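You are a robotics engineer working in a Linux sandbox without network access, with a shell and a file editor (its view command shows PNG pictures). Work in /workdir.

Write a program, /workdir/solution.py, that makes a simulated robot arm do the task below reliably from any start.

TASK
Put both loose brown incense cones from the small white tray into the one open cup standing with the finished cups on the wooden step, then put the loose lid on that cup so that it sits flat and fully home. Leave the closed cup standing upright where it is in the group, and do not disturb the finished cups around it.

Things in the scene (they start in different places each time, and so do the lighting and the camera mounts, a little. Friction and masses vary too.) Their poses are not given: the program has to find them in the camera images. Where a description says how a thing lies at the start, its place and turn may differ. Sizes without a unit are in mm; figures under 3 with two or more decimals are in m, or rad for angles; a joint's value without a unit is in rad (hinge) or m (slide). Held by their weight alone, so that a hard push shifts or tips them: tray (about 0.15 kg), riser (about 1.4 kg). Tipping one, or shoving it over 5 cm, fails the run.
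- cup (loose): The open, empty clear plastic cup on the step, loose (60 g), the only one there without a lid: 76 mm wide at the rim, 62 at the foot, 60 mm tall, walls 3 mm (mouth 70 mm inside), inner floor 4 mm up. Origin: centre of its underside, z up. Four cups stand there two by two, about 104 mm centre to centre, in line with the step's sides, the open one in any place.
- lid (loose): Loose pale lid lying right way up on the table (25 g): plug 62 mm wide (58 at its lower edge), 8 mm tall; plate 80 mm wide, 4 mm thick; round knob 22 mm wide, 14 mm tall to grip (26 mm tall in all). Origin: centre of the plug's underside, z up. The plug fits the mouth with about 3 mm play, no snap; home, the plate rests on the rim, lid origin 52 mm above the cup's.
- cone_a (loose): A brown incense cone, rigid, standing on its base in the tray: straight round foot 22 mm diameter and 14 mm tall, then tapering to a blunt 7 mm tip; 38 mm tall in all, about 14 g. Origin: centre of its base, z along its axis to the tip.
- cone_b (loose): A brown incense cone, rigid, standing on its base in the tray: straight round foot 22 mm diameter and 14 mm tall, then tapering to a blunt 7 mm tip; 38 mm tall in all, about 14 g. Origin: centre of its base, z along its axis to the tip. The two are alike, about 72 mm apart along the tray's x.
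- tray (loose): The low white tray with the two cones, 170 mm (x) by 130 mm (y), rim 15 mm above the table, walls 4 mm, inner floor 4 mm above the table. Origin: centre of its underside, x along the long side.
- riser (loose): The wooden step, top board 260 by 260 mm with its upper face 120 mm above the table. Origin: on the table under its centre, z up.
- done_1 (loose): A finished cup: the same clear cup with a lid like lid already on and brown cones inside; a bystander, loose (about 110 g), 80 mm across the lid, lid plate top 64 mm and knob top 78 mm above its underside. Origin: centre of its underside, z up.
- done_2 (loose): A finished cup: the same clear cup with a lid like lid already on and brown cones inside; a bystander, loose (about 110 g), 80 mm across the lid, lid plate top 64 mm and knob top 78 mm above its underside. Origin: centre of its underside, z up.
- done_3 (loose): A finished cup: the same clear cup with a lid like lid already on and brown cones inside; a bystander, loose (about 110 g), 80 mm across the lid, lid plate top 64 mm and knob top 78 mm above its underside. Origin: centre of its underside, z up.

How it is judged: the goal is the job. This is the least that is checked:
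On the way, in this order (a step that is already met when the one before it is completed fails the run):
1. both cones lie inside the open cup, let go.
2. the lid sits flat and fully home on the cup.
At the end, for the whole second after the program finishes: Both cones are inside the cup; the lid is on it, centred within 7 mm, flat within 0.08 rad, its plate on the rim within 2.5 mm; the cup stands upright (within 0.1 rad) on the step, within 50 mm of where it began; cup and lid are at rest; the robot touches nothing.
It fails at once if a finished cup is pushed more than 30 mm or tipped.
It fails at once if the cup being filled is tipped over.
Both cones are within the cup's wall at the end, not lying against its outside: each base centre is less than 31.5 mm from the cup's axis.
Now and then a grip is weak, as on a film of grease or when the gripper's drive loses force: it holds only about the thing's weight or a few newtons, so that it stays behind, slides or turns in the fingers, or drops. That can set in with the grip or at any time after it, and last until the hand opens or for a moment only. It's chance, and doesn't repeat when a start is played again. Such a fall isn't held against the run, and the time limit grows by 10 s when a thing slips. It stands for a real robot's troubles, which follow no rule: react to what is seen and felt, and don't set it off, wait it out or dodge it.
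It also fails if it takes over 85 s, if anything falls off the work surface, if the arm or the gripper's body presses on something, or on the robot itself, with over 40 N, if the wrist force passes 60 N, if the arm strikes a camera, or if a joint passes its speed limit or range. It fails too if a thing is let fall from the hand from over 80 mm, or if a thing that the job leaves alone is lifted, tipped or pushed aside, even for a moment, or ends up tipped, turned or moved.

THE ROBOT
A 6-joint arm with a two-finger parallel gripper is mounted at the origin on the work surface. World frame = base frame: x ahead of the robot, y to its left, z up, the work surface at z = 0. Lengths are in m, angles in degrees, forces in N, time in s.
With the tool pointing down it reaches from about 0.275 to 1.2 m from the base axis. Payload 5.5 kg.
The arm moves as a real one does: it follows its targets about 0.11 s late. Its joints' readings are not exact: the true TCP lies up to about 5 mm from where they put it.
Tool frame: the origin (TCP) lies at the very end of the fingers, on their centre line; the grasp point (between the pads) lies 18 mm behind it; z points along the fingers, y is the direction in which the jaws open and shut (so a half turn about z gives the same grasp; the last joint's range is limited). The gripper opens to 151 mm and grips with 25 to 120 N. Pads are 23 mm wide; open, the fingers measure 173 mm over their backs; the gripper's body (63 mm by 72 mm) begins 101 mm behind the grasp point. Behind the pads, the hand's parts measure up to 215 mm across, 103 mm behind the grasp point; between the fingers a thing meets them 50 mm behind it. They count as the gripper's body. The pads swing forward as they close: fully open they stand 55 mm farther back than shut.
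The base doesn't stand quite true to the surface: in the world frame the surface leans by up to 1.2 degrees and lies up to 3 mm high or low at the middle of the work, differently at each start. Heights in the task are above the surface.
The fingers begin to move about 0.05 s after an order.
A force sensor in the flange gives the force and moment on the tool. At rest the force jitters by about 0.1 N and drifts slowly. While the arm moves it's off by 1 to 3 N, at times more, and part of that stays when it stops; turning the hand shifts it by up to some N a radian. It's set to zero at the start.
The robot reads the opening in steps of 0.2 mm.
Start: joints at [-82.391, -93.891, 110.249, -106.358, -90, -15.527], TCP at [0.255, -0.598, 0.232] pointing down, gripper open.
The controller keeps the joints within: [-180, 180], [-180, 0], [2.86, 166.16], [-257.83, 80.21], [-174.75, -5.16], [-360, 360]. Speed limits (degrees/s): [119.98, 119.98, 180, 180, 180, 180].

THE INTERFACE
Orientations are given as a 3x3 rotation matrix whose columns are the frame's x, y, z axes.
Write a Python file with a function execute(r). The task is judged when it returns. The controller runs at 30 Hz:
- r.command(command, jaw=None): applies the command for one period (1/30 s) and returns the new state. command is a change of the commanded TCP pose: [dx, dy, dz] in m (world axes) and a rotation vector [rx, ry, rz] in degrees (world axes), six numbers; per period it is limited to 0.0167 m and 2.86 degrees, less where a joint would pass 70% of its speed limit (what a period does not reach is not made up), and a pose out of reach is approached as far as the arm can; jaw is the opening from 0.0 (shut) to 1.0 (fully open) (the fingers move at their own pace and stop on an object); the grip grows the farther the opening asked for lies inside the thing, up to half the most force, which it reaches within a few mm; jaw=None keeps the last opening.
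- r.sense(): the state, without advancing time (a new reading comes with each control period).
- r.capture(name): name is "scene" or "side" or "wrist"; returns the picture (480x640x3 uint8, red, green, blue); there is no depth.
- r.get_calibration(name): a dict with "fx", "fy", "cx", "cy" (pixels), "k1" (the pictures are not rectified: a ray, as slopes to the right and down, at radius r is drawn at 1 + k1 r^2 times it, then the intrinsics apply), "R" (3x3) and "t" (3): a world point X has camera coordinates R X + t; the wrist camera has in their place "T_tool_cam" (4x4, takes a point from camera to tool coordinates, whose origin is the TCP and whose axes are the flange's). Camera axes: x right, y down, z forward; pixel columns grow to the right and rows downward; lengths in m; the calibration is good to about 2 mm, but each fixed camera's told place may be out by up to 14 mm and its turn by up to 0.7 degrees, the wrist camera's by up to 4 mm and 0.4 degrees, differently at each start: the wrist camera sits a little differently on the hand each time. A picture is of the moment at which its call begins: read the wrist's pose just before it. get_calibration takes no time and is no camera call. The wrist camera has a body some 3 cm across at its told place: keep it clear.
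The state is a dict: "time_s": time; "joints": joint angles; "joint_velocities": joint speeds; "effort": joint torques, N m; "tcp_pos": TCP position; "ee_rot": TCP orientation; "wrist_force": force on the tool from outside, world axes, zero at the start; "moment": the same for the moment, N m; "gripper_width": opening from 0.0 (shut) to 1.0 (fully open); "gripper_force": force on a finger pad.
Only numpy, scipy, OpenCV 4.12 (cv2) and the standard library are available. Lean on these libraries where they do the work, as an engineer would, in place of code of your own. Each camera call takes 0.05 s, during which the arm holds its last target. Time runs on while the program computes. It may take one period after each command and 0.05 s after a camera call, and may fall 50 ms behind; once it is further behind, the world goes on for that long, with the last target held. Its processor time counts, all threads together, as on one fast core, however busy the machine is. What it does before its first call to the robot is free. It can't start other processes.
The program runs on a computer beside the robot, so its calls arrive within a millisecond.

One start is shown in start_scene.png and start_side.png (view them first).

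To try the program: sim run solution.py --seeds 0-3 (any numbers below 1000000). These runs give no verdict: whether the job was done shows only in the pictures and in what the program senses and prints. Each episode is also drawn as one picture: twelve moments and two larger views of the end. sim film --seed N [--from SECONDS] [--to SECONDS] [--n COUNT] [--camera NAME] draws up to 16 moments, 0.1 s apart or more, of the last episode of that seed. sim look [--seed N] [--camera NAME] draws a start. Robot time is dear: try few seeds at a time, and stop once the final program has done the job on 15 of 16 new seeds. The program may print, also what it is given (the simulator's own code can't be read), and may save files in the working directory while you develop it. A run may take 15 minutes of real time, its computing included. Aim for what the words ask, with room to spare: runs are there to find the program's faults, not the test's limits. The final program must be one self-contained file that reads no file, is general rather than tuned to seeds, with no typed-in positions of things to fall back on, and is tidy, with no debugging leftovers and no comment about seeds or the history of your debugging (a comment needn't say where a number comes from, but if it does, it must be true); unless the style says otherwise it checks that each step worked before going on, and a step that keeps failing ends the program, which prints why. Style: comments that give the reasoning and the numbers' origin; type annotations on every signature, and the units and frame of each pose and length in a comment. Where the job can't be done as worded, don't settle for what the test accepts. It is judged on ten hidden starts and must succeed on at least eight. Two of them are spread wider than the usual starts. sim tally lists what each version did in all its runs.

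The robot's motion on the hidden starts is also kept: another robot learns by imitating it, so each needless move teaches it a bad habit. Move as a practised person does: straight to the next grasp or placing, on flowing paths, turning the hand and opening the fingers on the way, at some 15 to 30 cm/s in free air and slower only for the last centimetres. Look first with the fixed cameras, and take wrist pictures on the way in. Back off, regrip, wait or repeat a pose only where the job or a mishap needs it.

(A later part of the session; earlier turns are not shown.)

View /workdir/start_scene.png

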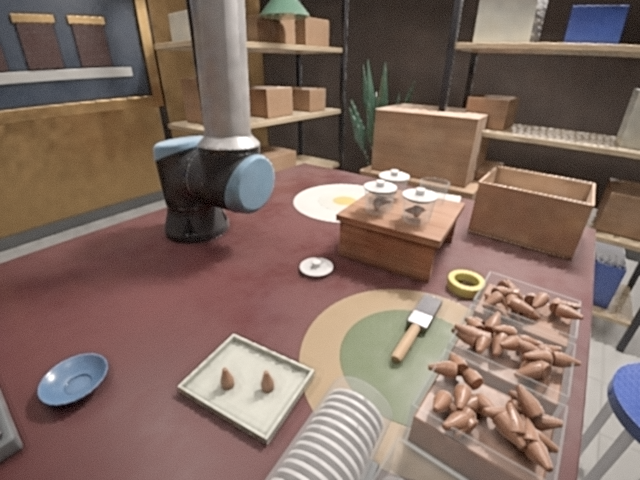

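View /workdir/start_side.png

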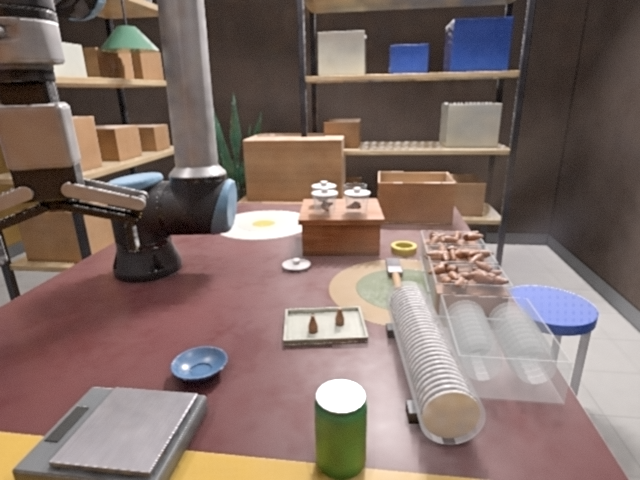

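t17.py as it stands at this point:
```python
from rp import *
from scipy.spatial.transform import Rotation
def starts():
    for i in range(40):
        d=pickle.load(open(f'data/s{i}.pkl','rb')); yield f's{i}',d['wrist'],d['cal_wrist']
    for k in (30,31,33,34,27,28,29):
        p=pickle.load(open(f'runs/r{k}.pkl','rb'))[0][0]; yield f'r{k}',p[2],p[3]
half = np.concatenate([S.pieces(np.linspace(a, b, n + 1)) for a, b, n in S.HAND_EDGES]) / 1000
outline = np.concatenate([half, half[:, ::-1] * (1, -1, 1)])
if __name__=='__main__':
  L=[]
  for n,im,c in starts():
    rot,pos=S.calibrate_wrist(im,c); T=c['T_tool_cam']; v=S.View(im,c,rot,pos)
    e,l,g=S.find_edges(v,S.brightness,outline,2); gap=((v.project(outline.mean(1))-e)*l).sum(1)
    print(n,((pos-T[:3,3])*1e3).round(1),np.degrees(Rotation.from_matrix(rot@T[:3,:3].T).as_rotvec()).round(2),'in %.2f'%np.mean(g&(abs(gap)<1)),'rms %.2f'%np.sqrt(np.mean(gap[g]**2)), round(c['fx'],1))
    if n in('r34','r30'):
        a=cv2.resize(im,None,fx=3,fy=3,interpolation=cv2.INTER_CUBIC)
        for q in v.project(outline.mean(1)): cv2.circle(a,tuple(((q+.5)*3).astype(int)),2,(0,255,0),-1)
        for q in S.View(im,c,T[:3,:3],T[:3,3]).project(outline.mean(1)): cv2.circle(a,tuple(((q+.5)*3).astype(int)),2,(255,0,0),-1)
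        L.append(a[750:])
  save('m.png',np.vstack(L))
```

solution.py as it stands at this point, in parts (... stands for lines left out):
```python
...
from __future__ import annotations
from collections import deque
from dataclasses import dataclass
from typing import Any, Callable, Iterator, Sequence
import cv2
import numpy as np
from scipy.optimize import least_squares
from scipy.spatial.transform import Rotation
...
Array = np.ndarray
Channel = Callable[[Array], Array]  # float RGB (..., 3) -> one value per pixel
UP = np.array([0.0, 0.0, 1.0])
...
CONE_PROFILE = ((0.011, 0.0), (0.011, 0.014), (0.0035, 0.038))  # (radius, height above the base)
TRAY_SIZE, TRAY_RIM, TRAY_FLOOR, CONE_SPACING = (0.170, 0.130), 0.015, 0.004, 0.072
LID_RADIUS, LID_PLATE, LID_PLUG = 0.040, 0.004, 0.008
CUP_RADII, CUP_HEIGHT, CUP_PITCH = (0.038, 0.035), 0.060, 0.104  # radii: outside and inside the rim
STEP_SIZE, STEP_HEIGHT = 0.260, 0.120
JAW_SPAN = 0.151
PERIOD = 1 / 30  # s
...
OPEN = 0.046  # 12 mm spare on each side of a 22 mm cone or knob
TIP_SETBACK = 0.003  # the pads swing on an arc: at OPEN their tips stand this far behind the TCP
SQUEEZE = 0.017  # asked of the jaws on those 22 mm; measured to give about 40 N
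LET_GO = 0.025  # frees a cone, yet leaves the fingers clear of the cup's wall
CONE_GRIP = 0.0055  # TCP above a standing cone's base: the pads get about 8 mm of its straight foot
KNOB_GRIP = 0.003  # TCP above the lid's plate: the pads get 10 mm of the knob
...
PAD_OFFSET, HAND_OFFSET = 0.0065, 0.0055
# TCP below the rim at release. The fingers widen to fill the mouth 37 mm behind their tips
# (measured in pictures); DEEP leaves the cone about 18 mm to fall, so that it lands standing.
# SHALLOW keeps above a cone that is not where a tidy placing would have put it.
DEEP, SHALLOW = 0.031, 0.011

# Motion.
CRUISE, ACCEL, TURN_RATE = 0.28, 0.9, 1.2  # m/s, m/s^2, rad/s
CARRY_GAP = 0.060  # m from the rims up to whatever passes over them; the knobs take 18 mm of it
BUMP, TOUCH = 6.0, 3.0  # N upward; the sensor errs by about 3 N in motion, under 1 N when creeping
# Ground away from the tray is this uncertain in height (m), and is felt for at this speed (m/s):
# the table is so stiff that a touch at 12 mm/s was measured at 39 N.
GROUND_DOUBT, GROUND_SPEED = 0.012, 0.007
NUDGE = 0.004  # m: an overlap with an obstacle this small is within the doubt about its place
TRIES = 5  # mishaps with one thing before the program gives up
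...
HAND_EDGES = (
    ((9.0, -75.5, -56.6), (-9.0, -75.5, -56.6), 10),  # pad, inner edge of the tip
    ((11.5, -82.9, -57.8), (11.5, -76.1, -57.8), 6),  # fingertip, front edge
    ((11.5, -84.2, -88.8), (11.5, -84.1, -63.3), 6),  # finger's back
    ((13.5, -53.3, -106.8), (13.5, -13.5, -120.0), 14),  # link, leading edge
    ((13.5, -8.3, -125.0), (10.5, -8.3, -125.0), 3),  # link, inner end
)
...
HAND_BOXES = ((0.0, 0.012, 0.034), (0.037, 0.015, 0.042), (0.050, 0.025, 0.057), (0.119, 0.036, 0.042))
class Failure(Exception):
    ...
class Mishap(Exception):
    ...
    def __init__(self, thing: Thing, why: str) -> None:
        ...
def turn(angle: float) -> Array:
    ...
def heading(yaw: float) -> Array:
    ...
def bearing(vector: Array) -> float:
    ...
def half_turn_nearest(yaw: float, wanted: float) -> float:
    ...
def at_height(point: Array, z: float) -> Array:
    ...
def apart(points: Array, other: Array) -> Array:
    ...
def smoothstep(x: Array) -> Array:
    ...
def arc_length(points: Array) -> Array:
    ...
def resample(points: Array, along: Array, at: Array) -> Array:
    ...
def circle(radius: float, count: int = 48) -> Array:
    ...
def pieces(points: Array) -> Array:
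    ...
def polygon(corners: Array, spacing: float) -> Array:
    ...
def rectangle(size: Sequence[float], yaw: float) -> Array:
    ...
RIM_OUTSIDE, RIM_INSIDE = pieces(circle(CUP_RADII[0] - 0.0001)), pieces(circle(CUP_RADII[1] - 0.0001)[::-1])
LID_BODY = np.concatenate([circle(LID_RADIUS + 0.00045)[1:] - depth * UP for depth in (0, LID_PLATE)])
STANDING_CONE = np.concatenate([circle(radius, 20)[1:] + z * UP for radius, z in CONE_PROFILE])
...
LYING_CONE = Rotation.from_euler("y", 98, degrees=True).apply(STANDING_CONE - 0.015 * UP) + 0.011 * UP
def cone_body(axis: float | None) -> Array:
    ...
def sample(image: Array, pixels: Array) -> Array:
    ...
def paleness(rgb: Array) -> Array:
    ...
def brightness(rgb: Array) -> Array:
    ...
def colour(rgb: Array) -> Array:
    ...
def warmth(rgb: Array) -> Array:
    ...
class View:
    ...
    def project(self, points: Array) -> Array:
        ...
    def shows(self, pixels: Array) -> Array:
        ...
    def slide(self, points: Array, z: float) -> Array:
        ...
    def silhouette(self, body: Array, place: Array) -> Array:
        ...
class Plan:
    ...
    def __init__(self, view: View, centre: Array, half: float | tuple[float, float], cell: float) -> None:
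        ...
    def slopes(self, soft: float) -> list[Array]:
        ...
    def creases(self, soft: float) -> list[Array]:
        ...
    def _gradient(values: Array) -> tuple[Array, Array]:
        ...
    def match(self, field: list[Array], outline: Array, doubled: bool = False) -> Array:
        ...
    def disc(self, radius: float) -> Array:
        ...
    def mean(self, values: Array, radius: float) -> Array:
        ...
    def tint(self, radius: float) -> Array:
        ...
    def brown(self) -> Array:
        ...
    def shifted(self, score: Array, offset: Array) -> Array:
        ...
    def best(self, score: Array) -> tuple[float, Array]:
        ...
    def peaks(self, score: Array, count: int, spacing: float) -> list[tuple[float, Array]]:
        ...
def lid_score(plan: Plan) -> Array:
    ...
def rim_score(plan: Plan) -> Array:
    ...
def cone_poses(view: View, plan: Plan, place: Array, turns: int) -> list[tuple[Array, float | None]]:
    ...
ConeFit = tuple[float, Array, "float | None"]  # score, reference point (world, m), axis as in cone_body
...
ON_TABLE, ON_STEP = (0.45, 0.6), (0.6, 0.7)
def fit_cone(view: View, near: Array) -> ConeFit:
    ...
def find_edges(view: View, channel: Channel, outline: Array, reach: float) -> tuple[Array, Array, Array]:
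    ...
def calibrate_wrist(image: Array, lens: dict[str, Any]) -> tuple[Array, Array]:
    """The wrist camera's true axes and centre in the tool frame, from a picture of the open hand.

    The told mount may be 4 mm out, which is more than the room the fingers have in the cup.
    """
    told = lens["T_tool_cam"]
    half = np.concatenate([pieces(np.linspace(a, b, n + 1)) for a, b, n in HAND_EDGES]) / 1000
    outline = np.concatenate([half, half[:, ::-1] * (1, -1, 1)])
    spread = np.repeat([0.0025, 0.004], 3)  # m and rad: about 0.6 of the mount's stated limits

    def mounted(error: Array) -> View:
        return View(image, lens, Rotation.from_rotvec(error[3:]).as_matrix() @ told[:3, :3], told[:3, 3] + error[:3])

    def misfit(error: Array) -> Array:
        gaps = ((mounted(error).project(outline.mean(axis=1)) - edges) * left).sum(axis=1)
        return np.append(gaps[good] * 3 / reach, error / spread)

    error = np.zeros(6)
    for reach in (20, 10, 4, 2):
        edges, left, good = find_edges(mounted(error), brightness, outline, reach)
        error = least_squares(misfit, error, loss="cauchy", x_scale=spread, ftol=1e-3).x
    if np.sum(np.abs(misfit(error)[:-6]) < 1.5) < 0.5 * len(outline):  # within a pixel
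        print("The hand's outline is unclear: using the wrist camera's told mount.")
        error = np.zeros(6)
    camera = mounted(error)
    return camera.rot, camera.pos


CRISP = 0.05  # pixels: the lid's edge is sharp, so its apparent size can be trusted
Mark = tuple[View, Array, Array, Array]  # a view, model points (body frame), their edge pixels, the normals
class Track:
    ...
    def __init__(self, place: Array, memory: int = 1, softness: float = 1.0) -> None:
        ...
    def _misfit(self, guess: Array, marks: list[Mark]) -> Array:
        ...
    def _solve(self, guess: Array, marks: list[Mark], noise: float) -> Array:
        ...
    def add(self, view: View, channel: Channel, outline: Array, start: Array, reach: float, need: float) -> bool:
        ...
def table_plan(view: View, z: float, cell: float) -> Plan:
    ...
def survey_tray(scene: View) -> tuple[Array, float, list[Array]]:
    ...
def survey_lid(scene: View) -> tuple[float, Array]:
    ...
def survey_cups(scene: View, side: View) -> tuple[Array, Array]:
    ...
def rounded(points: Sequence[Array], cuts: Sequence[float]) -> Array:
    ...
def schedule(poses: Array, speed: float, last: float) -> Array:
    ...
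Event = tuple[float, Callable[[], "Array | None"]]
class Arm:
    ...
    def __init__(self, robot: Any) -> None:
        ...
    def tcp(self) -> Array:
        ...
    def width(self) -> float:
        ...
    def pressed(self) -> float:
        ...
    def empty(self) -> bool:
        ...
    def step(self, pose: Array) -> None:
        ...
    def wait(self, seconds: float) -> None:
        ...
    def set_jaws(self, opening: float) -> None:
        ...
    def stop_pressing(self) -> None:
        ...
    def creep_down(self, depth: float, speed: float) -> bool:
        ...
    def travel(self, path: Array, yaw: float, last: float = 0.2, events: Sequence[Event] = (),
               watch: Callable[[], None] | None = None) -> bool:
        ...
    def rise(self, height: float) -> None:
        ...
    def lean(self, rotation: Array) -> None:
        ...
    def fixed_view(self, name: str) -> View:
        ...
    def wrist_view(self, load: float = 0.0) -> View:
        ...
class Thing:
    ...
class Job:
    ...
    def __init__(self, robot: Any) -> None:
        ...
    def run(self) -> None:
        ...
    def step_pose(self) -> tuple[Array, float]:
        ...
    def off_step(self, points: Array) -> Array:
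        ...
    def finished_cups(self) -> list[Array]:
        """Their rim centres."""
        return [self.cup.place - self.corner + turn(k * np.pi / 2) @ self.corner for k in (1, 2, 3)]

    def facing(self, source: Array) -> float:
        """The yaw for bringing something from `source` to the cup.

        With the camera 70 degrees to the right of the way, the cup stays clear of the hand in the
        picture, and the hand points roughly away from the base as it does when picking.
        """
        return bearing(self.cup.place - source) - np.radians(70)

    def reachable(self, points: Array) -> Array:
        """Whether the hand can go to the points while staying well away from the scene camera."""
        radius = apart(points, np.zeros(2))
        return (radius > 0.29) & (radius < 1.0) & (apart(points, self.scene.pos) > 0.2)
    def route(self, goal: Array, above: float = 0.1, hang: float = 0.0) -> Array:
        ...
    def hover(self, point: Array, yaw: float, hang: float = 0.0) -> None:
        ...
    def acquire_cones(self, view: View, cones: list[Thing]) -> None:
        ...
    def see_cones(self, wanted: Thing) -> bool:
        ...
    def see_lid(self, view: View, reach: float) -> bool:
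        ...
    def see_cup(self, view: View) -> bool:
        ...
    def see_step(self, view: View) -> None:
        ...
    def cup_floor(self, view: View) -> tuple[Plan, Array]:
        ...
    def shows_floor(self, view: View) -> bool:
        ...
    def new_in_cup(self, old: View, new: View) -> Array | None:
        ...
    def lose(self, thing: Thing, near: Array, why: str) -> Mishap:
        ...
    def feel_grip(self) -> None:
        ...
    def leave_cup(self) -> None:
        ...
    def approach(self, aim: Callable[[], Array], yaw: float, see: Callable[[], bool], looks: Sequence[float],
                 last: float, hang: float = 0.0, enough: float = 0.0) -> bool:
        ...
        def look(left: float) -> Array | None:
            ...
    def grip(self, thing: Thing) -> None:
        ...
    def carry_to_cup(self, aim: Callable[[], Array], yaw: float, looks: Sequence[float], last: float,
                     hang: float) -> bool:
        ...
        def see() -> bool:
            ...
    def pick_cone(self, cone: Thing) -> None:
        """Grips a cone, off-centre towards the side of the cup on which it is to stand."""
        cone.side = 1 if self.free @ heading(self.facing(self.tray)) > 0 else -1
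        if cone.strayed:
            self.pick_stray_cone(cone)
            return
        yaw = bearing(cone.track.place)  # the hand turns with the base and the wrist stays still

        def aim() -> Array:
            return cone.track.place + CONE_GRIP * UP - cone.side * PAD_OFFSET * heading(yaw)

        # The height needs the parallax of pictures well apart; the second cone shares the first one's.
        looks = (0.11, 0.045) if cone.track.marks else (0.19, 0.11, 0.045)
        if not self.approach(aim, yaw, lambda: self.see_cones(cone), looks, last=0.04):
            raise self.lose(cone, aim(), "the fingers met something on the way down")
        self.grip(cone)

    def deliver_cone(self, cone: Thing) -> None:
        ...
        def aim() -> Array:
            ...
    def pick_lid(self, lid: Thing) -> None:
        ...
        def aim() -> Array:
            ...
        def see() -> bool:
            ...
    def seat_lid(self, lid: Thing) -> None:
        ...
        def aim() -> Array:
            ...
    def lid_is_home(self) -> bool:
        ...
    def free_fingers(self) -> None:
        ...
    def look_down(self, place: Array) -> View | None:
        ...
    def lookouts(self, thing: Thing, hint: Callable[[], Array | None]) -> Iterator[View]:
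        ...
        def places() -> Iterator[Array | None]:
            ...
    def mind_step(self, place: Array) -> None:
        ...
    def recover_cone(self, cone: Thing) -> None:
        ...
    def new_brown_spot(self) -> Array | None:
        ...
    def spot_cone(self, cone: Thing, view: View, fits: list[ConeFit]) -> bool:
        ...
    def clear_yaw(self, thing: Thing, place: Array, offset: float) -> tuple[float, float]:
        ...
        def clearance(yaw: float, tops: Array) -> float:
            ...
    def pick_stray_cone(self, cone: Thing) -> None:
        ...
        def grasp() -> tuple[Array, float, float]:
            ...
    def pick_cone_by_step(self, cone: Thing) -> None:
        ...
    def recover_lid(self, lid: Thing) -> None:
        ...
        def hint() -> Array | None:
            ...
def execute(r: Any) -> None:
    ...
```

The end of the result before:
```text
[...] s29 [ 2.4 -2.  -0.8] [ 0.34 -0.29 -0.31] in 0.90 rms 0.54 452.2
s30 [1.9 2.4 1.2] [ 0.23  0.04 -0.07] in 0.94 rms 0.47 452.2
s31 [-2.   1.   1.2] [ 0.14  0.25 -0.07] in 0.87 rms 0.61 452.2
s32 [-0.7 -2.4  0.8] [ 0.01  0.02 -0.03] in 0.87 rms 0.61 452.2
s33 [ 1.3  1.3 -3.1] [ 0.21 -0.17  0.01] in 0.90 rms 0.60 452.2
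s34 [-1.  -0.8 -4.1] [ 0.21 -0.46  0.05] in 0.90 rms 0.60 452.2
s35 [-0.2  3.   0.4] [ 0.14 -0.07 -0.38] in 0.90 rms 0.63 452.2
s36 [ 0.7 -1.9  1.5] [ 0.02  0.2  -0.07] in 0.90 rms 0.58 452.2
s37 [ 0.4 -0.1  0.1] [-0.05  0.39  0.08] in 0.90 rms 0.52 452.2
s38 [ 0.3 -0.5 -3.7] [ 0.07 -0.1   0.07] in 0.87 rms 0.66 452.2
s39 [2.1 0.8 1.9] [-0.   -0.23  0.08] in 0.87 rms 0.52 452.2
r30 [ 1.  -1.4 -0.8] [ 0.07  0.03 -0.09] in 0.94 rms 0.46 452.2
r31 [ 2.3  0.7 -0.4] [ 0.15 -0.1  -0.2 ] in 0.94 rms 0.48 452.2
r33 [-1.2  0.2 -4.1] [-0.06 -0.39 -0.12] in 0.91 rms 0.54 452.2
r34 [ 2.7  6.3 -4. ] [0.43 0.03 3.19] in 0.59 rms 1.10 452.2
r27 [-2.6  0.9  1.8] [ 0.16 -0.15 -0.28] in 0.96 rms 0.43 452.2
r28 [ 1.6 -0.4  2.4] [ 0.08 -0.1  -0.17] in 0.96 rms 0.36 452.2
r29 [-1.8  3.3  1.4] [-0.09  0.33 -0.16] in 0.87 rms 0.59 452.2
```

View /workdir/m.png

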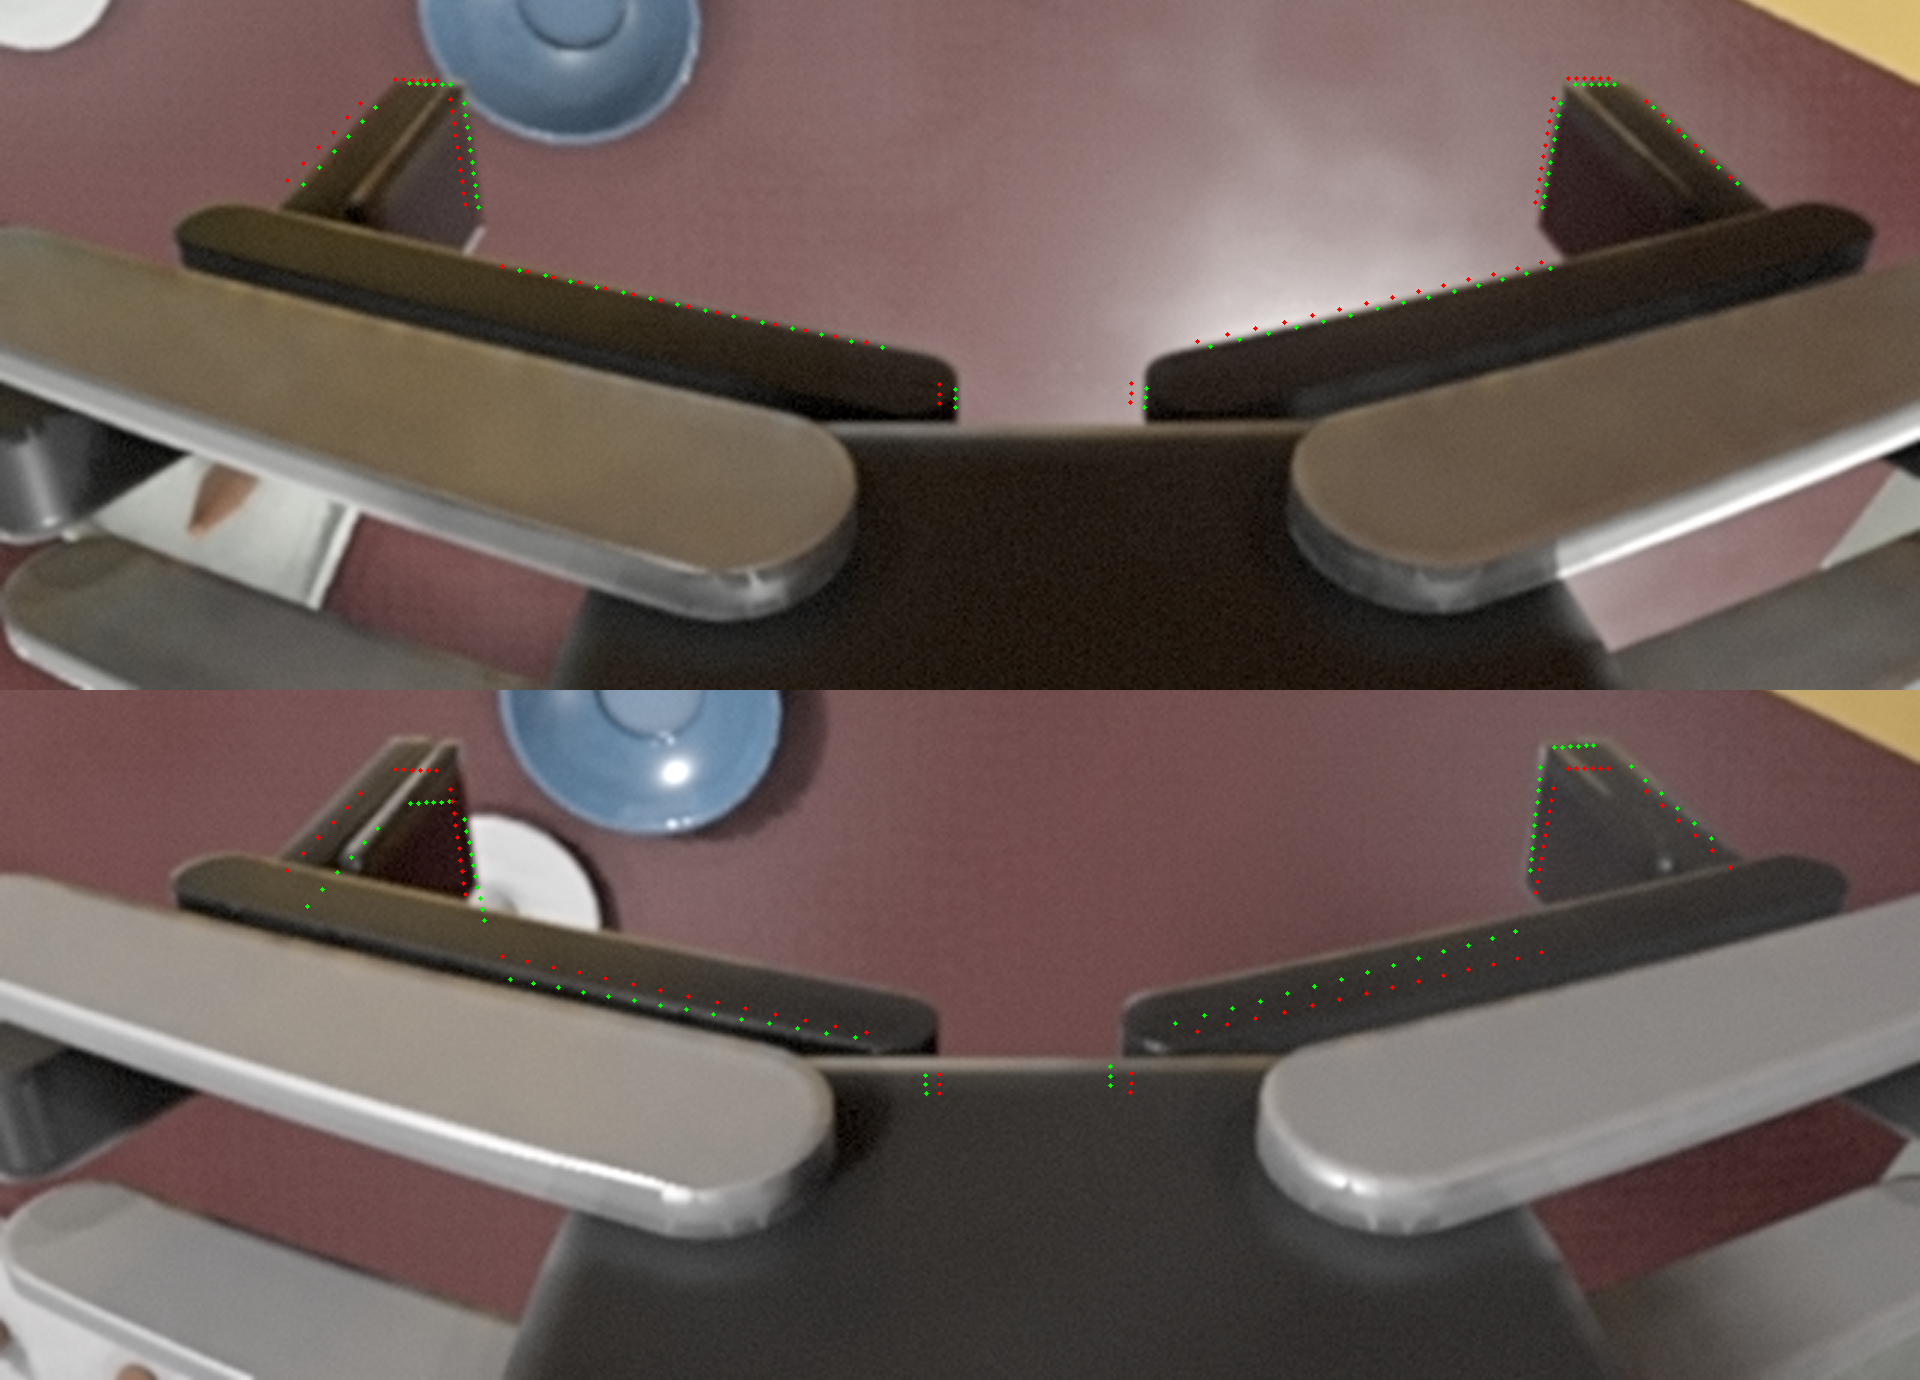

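```bash
cd /workdir && python t17.py > /tmp/old.txt; python - <<'E'
s=open('solution.py').read()
def rep(a,b):
    global s
    assert s.count(a)==1,a
    s=s.replace(a,b)
rep('''    error = np.zeros(6)
    for reach in (20, 10, 4, 2):
''','''    # Highlights on the fingers make false edges, so begin at the shift that best parts dark hand from table.
    view, light = mounted(np.zeros(6)), cv2.GaussianBlur(brightness(image.astype(np.float32)), (0, 0), 1.0)
    _, left, _ = find_edges(view, brightness, outline, 2)
    shifts = np.mgrid[-5:6, -5:6, -5:6].reshape(3, -1).T * 0.0009
    pixels = view.project(outline.mean(axis=1) - shifts[:, None])
    contrast = sample(light, pixels + 3 * left) - sample(light, pixels - 3 * left)
    error = np.append(shifts[np.argmax(np.tanh(contrast / 0.15).mean(axis=1))], np.zeros(3))
    for reach in (5, 3, 2):
''')
rep('''    if np.sum(np.abs(misfit(error)[:-6]) < 1.5) < 0.5 * len(outline):  # within a pixel
''','''    agreed = np.sum(np.abs(misfit(error)[:-6]) < 1.5) / len(outline)  # the share within a pixel
    if agreed < 0.6 or np.abs(error / spread).max() > 3.5:
''')
rep('''        yaw = bearing(cone.track.place)  # the hand turns with the base and the wrist stays still
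''','''        yaw = bearing(cone.track.place)  # the hand turns with the base and the wrist stays still
        if not any(other.track.marks for other in self.cones):
            # On the first way in, the camera must not face so far aside that a finger hides the cones.
            yaw = max(yaw, bearing(cone.track.place - self.arm.tcp) - SIDELONG)
''')
rep('''        With the camera 70 degrees to the right of the way, the cup stays clear of the hand in the
        picture, and the hand points roughly away from the base as it does when picking.
        """
        return bearing(self.cup.place - source) - np.radians(70)''','''        With the camera to the right of the way, the hand points roughly away from the base as it does when picking.
        """
        return bearing(self.cup.place - source) - SIDELONG''')
rep('''CARRY_GAP =''','''SIDELONG = np.radians(70)  # the camera may face this far from the way and still see the goal past the fingers
CARRY_GAP =''')
open('solution.py','w').write(s)
E
awk 'length>120' solution.py; python t17.py > /tmp/new.txt; paste /tmp/old.txt /tmp/new.txt | sed 's/452.2//g' | column -t -s$'\t'
```

```text
bash: column: command not found
```

```bash
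cd /workdir && paste /tmp/old.txt /tmp/new.txt | sed 's/452.2//g'
```

View /workdir/m.png

```text
s0 [ 2.2 -1.7  0.7] [-0.24 -0.2  -0.13] in 0.88 rms 0.57 	s0 [ 2.2 -1.6  0.7] [-0.23 -0.2  -0.12] in 0.90 rms 0.57 
s1 [1.4 2.9 0.1] [-0.04 -0.19  0.1 ] in 0.96 rms 0.49 	s1 [1.5 3.  0.1] [-0.04 -0.21  0.1 ] in 0.96 rms 0.49 
s2 [-1.1  0.1  1.2] [-0.01  0.04  0.01] in 0.92 rms 0.49 	s2 [-1.1  0.1  1.2] [-0.01  0.04  0.01] in 0.92 rms 0.50 
s3 [ 2.1  0.3 -0.7] [ 0.35  0.07 -0.15] in 0.87 rms 0.59 	s3 [ 2.1  0.3 -0.7] [ 0.35  0.06 -0.15] in 0.87 rms 0.61 
s4 [-2.6 -0.9 -2.2] [ 0.09 -0.25 -0.27] in 0.94 rms 0.56 	s4 [-2.6 -0.8 -2.2] [ 0.09 -0.25 -0.26] in 0.92 rms 0.56 
s5 [-1.4  0.3 -3.3] [-0.13  0.    0.23] in 0.95 rms 0.40 	s5 [-1.4  0.3 -3.3] [-0.13 -0.    0.24] in 0.96 rms 0.39 
s6 [-1.1  2.1 -0.1] [0.16 0.33 0.3 ] in 0.95 rms 0.48 	s6 [-1.   2.1 -0.1] [0.17 0.31 0.3 ] in 0.95 rms 0.48 
s7 [0.9 1.8 0.6] [ 0.28 -0.2  -0.32] in 0.88 rms 0.64 	s7 [1.  1.9 0.6] [ 0.28 -0.23 -0.31] in 0.90 rms 0.63 
s8 [-0.3 -0.9  2.3] [-0.07 -0.11  0.15] in 0.90 rms 0.57 	s8 [-0.3 -0.9  2.3] [-0.05 -0.12  0.16] in 0.90 rms 0.57 
s9 [ 0.8 -1.1  0.8] [ 0.12 -0.58 -0.03] in 0.95 rms 0.47 	s9 [ 0.8 -1.1  0.8] [ 0.12 -0.58 -0.04] in 0.94 rms 0.50 
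s10 [ 2.1  2.6 -2.4] [-0.11 -0.1   0.07] in 0.92 rms 0.52 	s10 [ 2.1  2.6 -2.3] [-0.11 -0.11  0.07] in 0.94 rms 0.51 
s11 [-1.2 -0.2  1.8] [-0.17 -0.22 -0.24] in 0.92 rms 0.48 	s11 [-1.2 -0.2  1.8] [-0.17 -0.21 -0.24] in 0.91 rms 0.50 
s12 [ 2.3 -0.3 -1.3] [ 0.23  0.02 -0.04] in 0.97 rms 0.36 	s12 [ 2.3 -0.3 -1.3] [ 0.23  0.02 -0.04] in 0.97 rms 0.36 
s13 [-0.2 -0.9  1.7] [ 0.42 -0.23 -0.08] in 0.90 rms 0.60 	s13 [-0.3 -0.9  1.7] [ 0.42 -0.19 -0.09] in 0.90 rms 0.58 
s14 [ 1.1 -0.7  0.3] [ 0.01 -0.01  0.01] in 0.91 rms 0.54 	s14 [ 1.  -0.7  0.3] [0.01 0.02 0.  ] in 0.92 rms 0.51 
s15 [-1.6  3.4  1.5] [-0.08  0.23 -0.13] in 0.85 rms 0.67 	s15 [-1.7  3.4  1.5] [-0.07  0.24 -0.12] in 0.85 rms 0.67 
s16 [-2.4 -1.7 -2.7] [ 0.01 -0.08 -0.01] in 0.87 rms 0.60 	s16 [-2.4 -1.7 -2.7] [ 0.01 -0.06 -0.  ] in 0.88 rms 0.60 
s17 [-0.2 -0.9 -2.1] [-0.04  0.37  0.18] in 0.94 rms 0.50 	s17 [-0.2 -1.  -2. ] [-0.05  0.36  0.16] in 0.91 rms 0.52 
s18 [-0.9 -1.1 -1.7] [ 0.28 -0.02 -0.15] in 0.92 rms 0.46 	s18 [-0.9 -1.1 -1.7] [ 0.28 -0.04 -0.14] in 0.94 rms 0.45 
s19 [-1.  -0.5  1. ] [ 0.02 -0.05 -0.25] in 0.86 rms 0.75 	s19 [-1.3 -0.5  0.6] [ 0.01  0.15 -0.16] in 0.82 rms 0.74 
s20 [-1.   2.8 -1.9] [-0.01  0.   -0.16] in 0.95 rms 0.42 	s20 [-1.   2.9 -1.9] [ 0.   -0.   -0.15] in 0.95 rms 0.42 
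s21 [-3.   1.6 -0.6] [0.26 0.2  0.02] in 0.91 rms 0.55 	s21 [-3.   1.6 -0.6] [0.25 0.22 0.01] in 0.90 rms 0.55 
s22 [ 1.5 -1.1  1.4] [ 0.46 -0.07 -0.03] in 0.94 rms 0.50 	s22 [ 1.4 -1.1  1.4] [ 0.46 -0.06 -0.03] in 0.92 rms 0.51 
s23 [ 1.3 -0.6 -2. ] [-0.1   0.09 -0.  ] in 0.91 rms 0.44 	s23 [ 1.3 -0.6 -2. ] [-0.1   0.09 -0.  ] in 0.92 rms 0.44 
s24 [ 2.2 -1.6 -1. ] [ 0.17 -0.17  0.23] in 0.92 rms 0.46 	s24 [ 2.2 -1.6 -1. ] [ 0.17 -0.14  0.22] in 0.91 rms 0.50 
s25 [ 0.7 -1.7  1.1] [0.09 0.05 0.22] in 0.91 rms 0.45 	s25 [ 0.7 -1.7  1.1] [0.08 0.06 0.21] in 0.91 rms 0.46 
s26 [ 1.3  0.3 -2.5] [ 0.16  0.13 -0.24] in 0.91 rms 0.53 	s26 [ 1.3  0.3 -2.5] [ 0.16  0.14 -0.24] in 0.92 rms 0.49 
s27 [ 0.4 -0.3 -0.8] [0.2  0.05 0.4 ] in 0.94 rms 0.45 	s27 [ 0.3 -0.3 -0.8] [0.19 0.07 0.41] in 0.94 rms 0.46 
s28 [-2.5  1.8  0.9] [-0.28 -0.08  0.05] in 0.94 rms 0.41 	s28 [-2.5  1.8  0.9] [-0.28 -0.07  0.05] in 0.94 rms 0.41 
s29 [ 2.4 -2.  -0.8] [ 0.34 -0.29 -0.31] in 0.90 rms 0.54 	s29 [ 2.3 -2.  -0.9] [ 0.35 -0.25 -0.31] in 0.90 rms 0.54 
s30 [1.9 2.4 1.2] [ 0.23  0.04 -0.07] in 0.94 rms 0.47 	s30 [1.9 2.4 1.2] [ 0.22  0.05 -0.07] in 0.92 rms 0.46 
s31 [-2.   1.   1.2] [ 0.14  0.25 -0.07] in 0.87 rms 0.61 	s31 [-1.9  1.   1.3] [ 0.14  0.21 -0.08] in 0.88 rms 0.60 
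s32 [-0.7 -2.4  0.8] [ 0.01  0.02 -0.03] in 0.87 rms 0.61 	s32 [-0.7 -2.4  0.8] [ 0.    0.03 -0.04] in 0.87 rms 0.59 
s33 [ 1.3  1.3 -3.1] [ 0.21 -0.17  0.01] in 0.90 rms 0.60 	s33 [ 1.2  1.3 -3.1] [ 0.21 -0.14  0.01] in 0.91 rms 0.56 
s34 [-1.  -0.8 -4.1] [ 0.21 -0.46  0.05] in 0.90 rms 0.60 	s34 [-1.  -0.8 -4.1] [ 0.2  -0.47  0.04] in 0.90 rms 0.59 
s35 [-0.2  3.   0.4] [ 0.14 -0.07 -0.38] in 0.90 rms 0.63 	s35 [-0.3  3.   0.3] [ 0.14 -0.06 -0.39] in 0.90 rms 0.65 
s36 [ 0.7 -1.9  1.5] [ 0.02  0.2  -0.07] in 0.90 rms 0.58 	s36 [ 0.7 -1.9  1.6] [ 0.02  0.2  -0.06] in 0.90 rms 0.59 
s37 [ 0.4 -0.1  0.1] [-0.05  0.39  0.08] in 0.90 rms 0.52 	s37 [ 0.4 -0.1  0.1] [-0.04  0.36  0.08] in 0.90 rms 0.50 
s38 [ 0.3 -0.5 -3.7] [ 0.07 -0.1   0.07] in 0.87 rms 0.66 	s38 [ 0.4 -0.5 -3.6] [ 0.07 -0.15  0.07] in 0.88 rms 0.70 
s39 [2.1 0.8 1.9] [-0.   -0.23  0.08] in 0.87 rms 0.52 	s39 [2.1 0.7 1.9] [-0.01 -0.22  0.07] in 0.87 rms 0.53 
r30 [ 1.  -1.4 -0.8] [ 0.07  0.03 -0.09] in 0.94 rms 0.46 	r30 [ 0.9 -1.4 -0.8] [ 0.06  0.05 -0.09] in 0.94 rms 0.46 
r31 [ 2.3  0.7 -0.4] [ 0.15 -0.1  -0.2 ] in 0.94 rms 0.48 	r31 [ 2.3  0.7 -0.3] [ 0.15 -0.1  -0.18] in 0.95 rms 0.48 
r33 [-1.2  0.2 -4.1] [-0.06 -0.39 -0.12] in 0.91 rms 0.54 	r33 [-1.3  0.2 -4.1] [-0.05 -0.36 -0.13] in 0.91 rms 0.54 
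r34 [ 2.7  6.3 -4. ] [0.43 0.03 3.19] in 0.59 rms 1.10 	r34 [-2.1  0.7 -4.2] [0.24 0.11 0.01] in 0.90 rms 0.57 
r27 [-2.6  0.9  1.8] [ 0.16 -0.15 -0.28] in 0.96 rms 0.43 	r27 [-2.6  0.9  1.8] [ 0.16 -0.13 -0.28] in 0.97 rms 0.43 
r28 [ 1.6 -0.4  2.4] [ 0.08 -0.1  -0.17] in 0.96 rms 0.36 	r28 [ 1.6 -0.4  2.5] [ 0.08 -0.11 -0.17] in 0.96 rms 0.38 
r29 [-1.8  3.3  1.4] [-0.09  0.33 -0.16] in 0.87 rms 0.59 	r29 [-1.8  3.3  1.4] [-0.09  0.33 -0.16] in 0.87 rms 0.59
```

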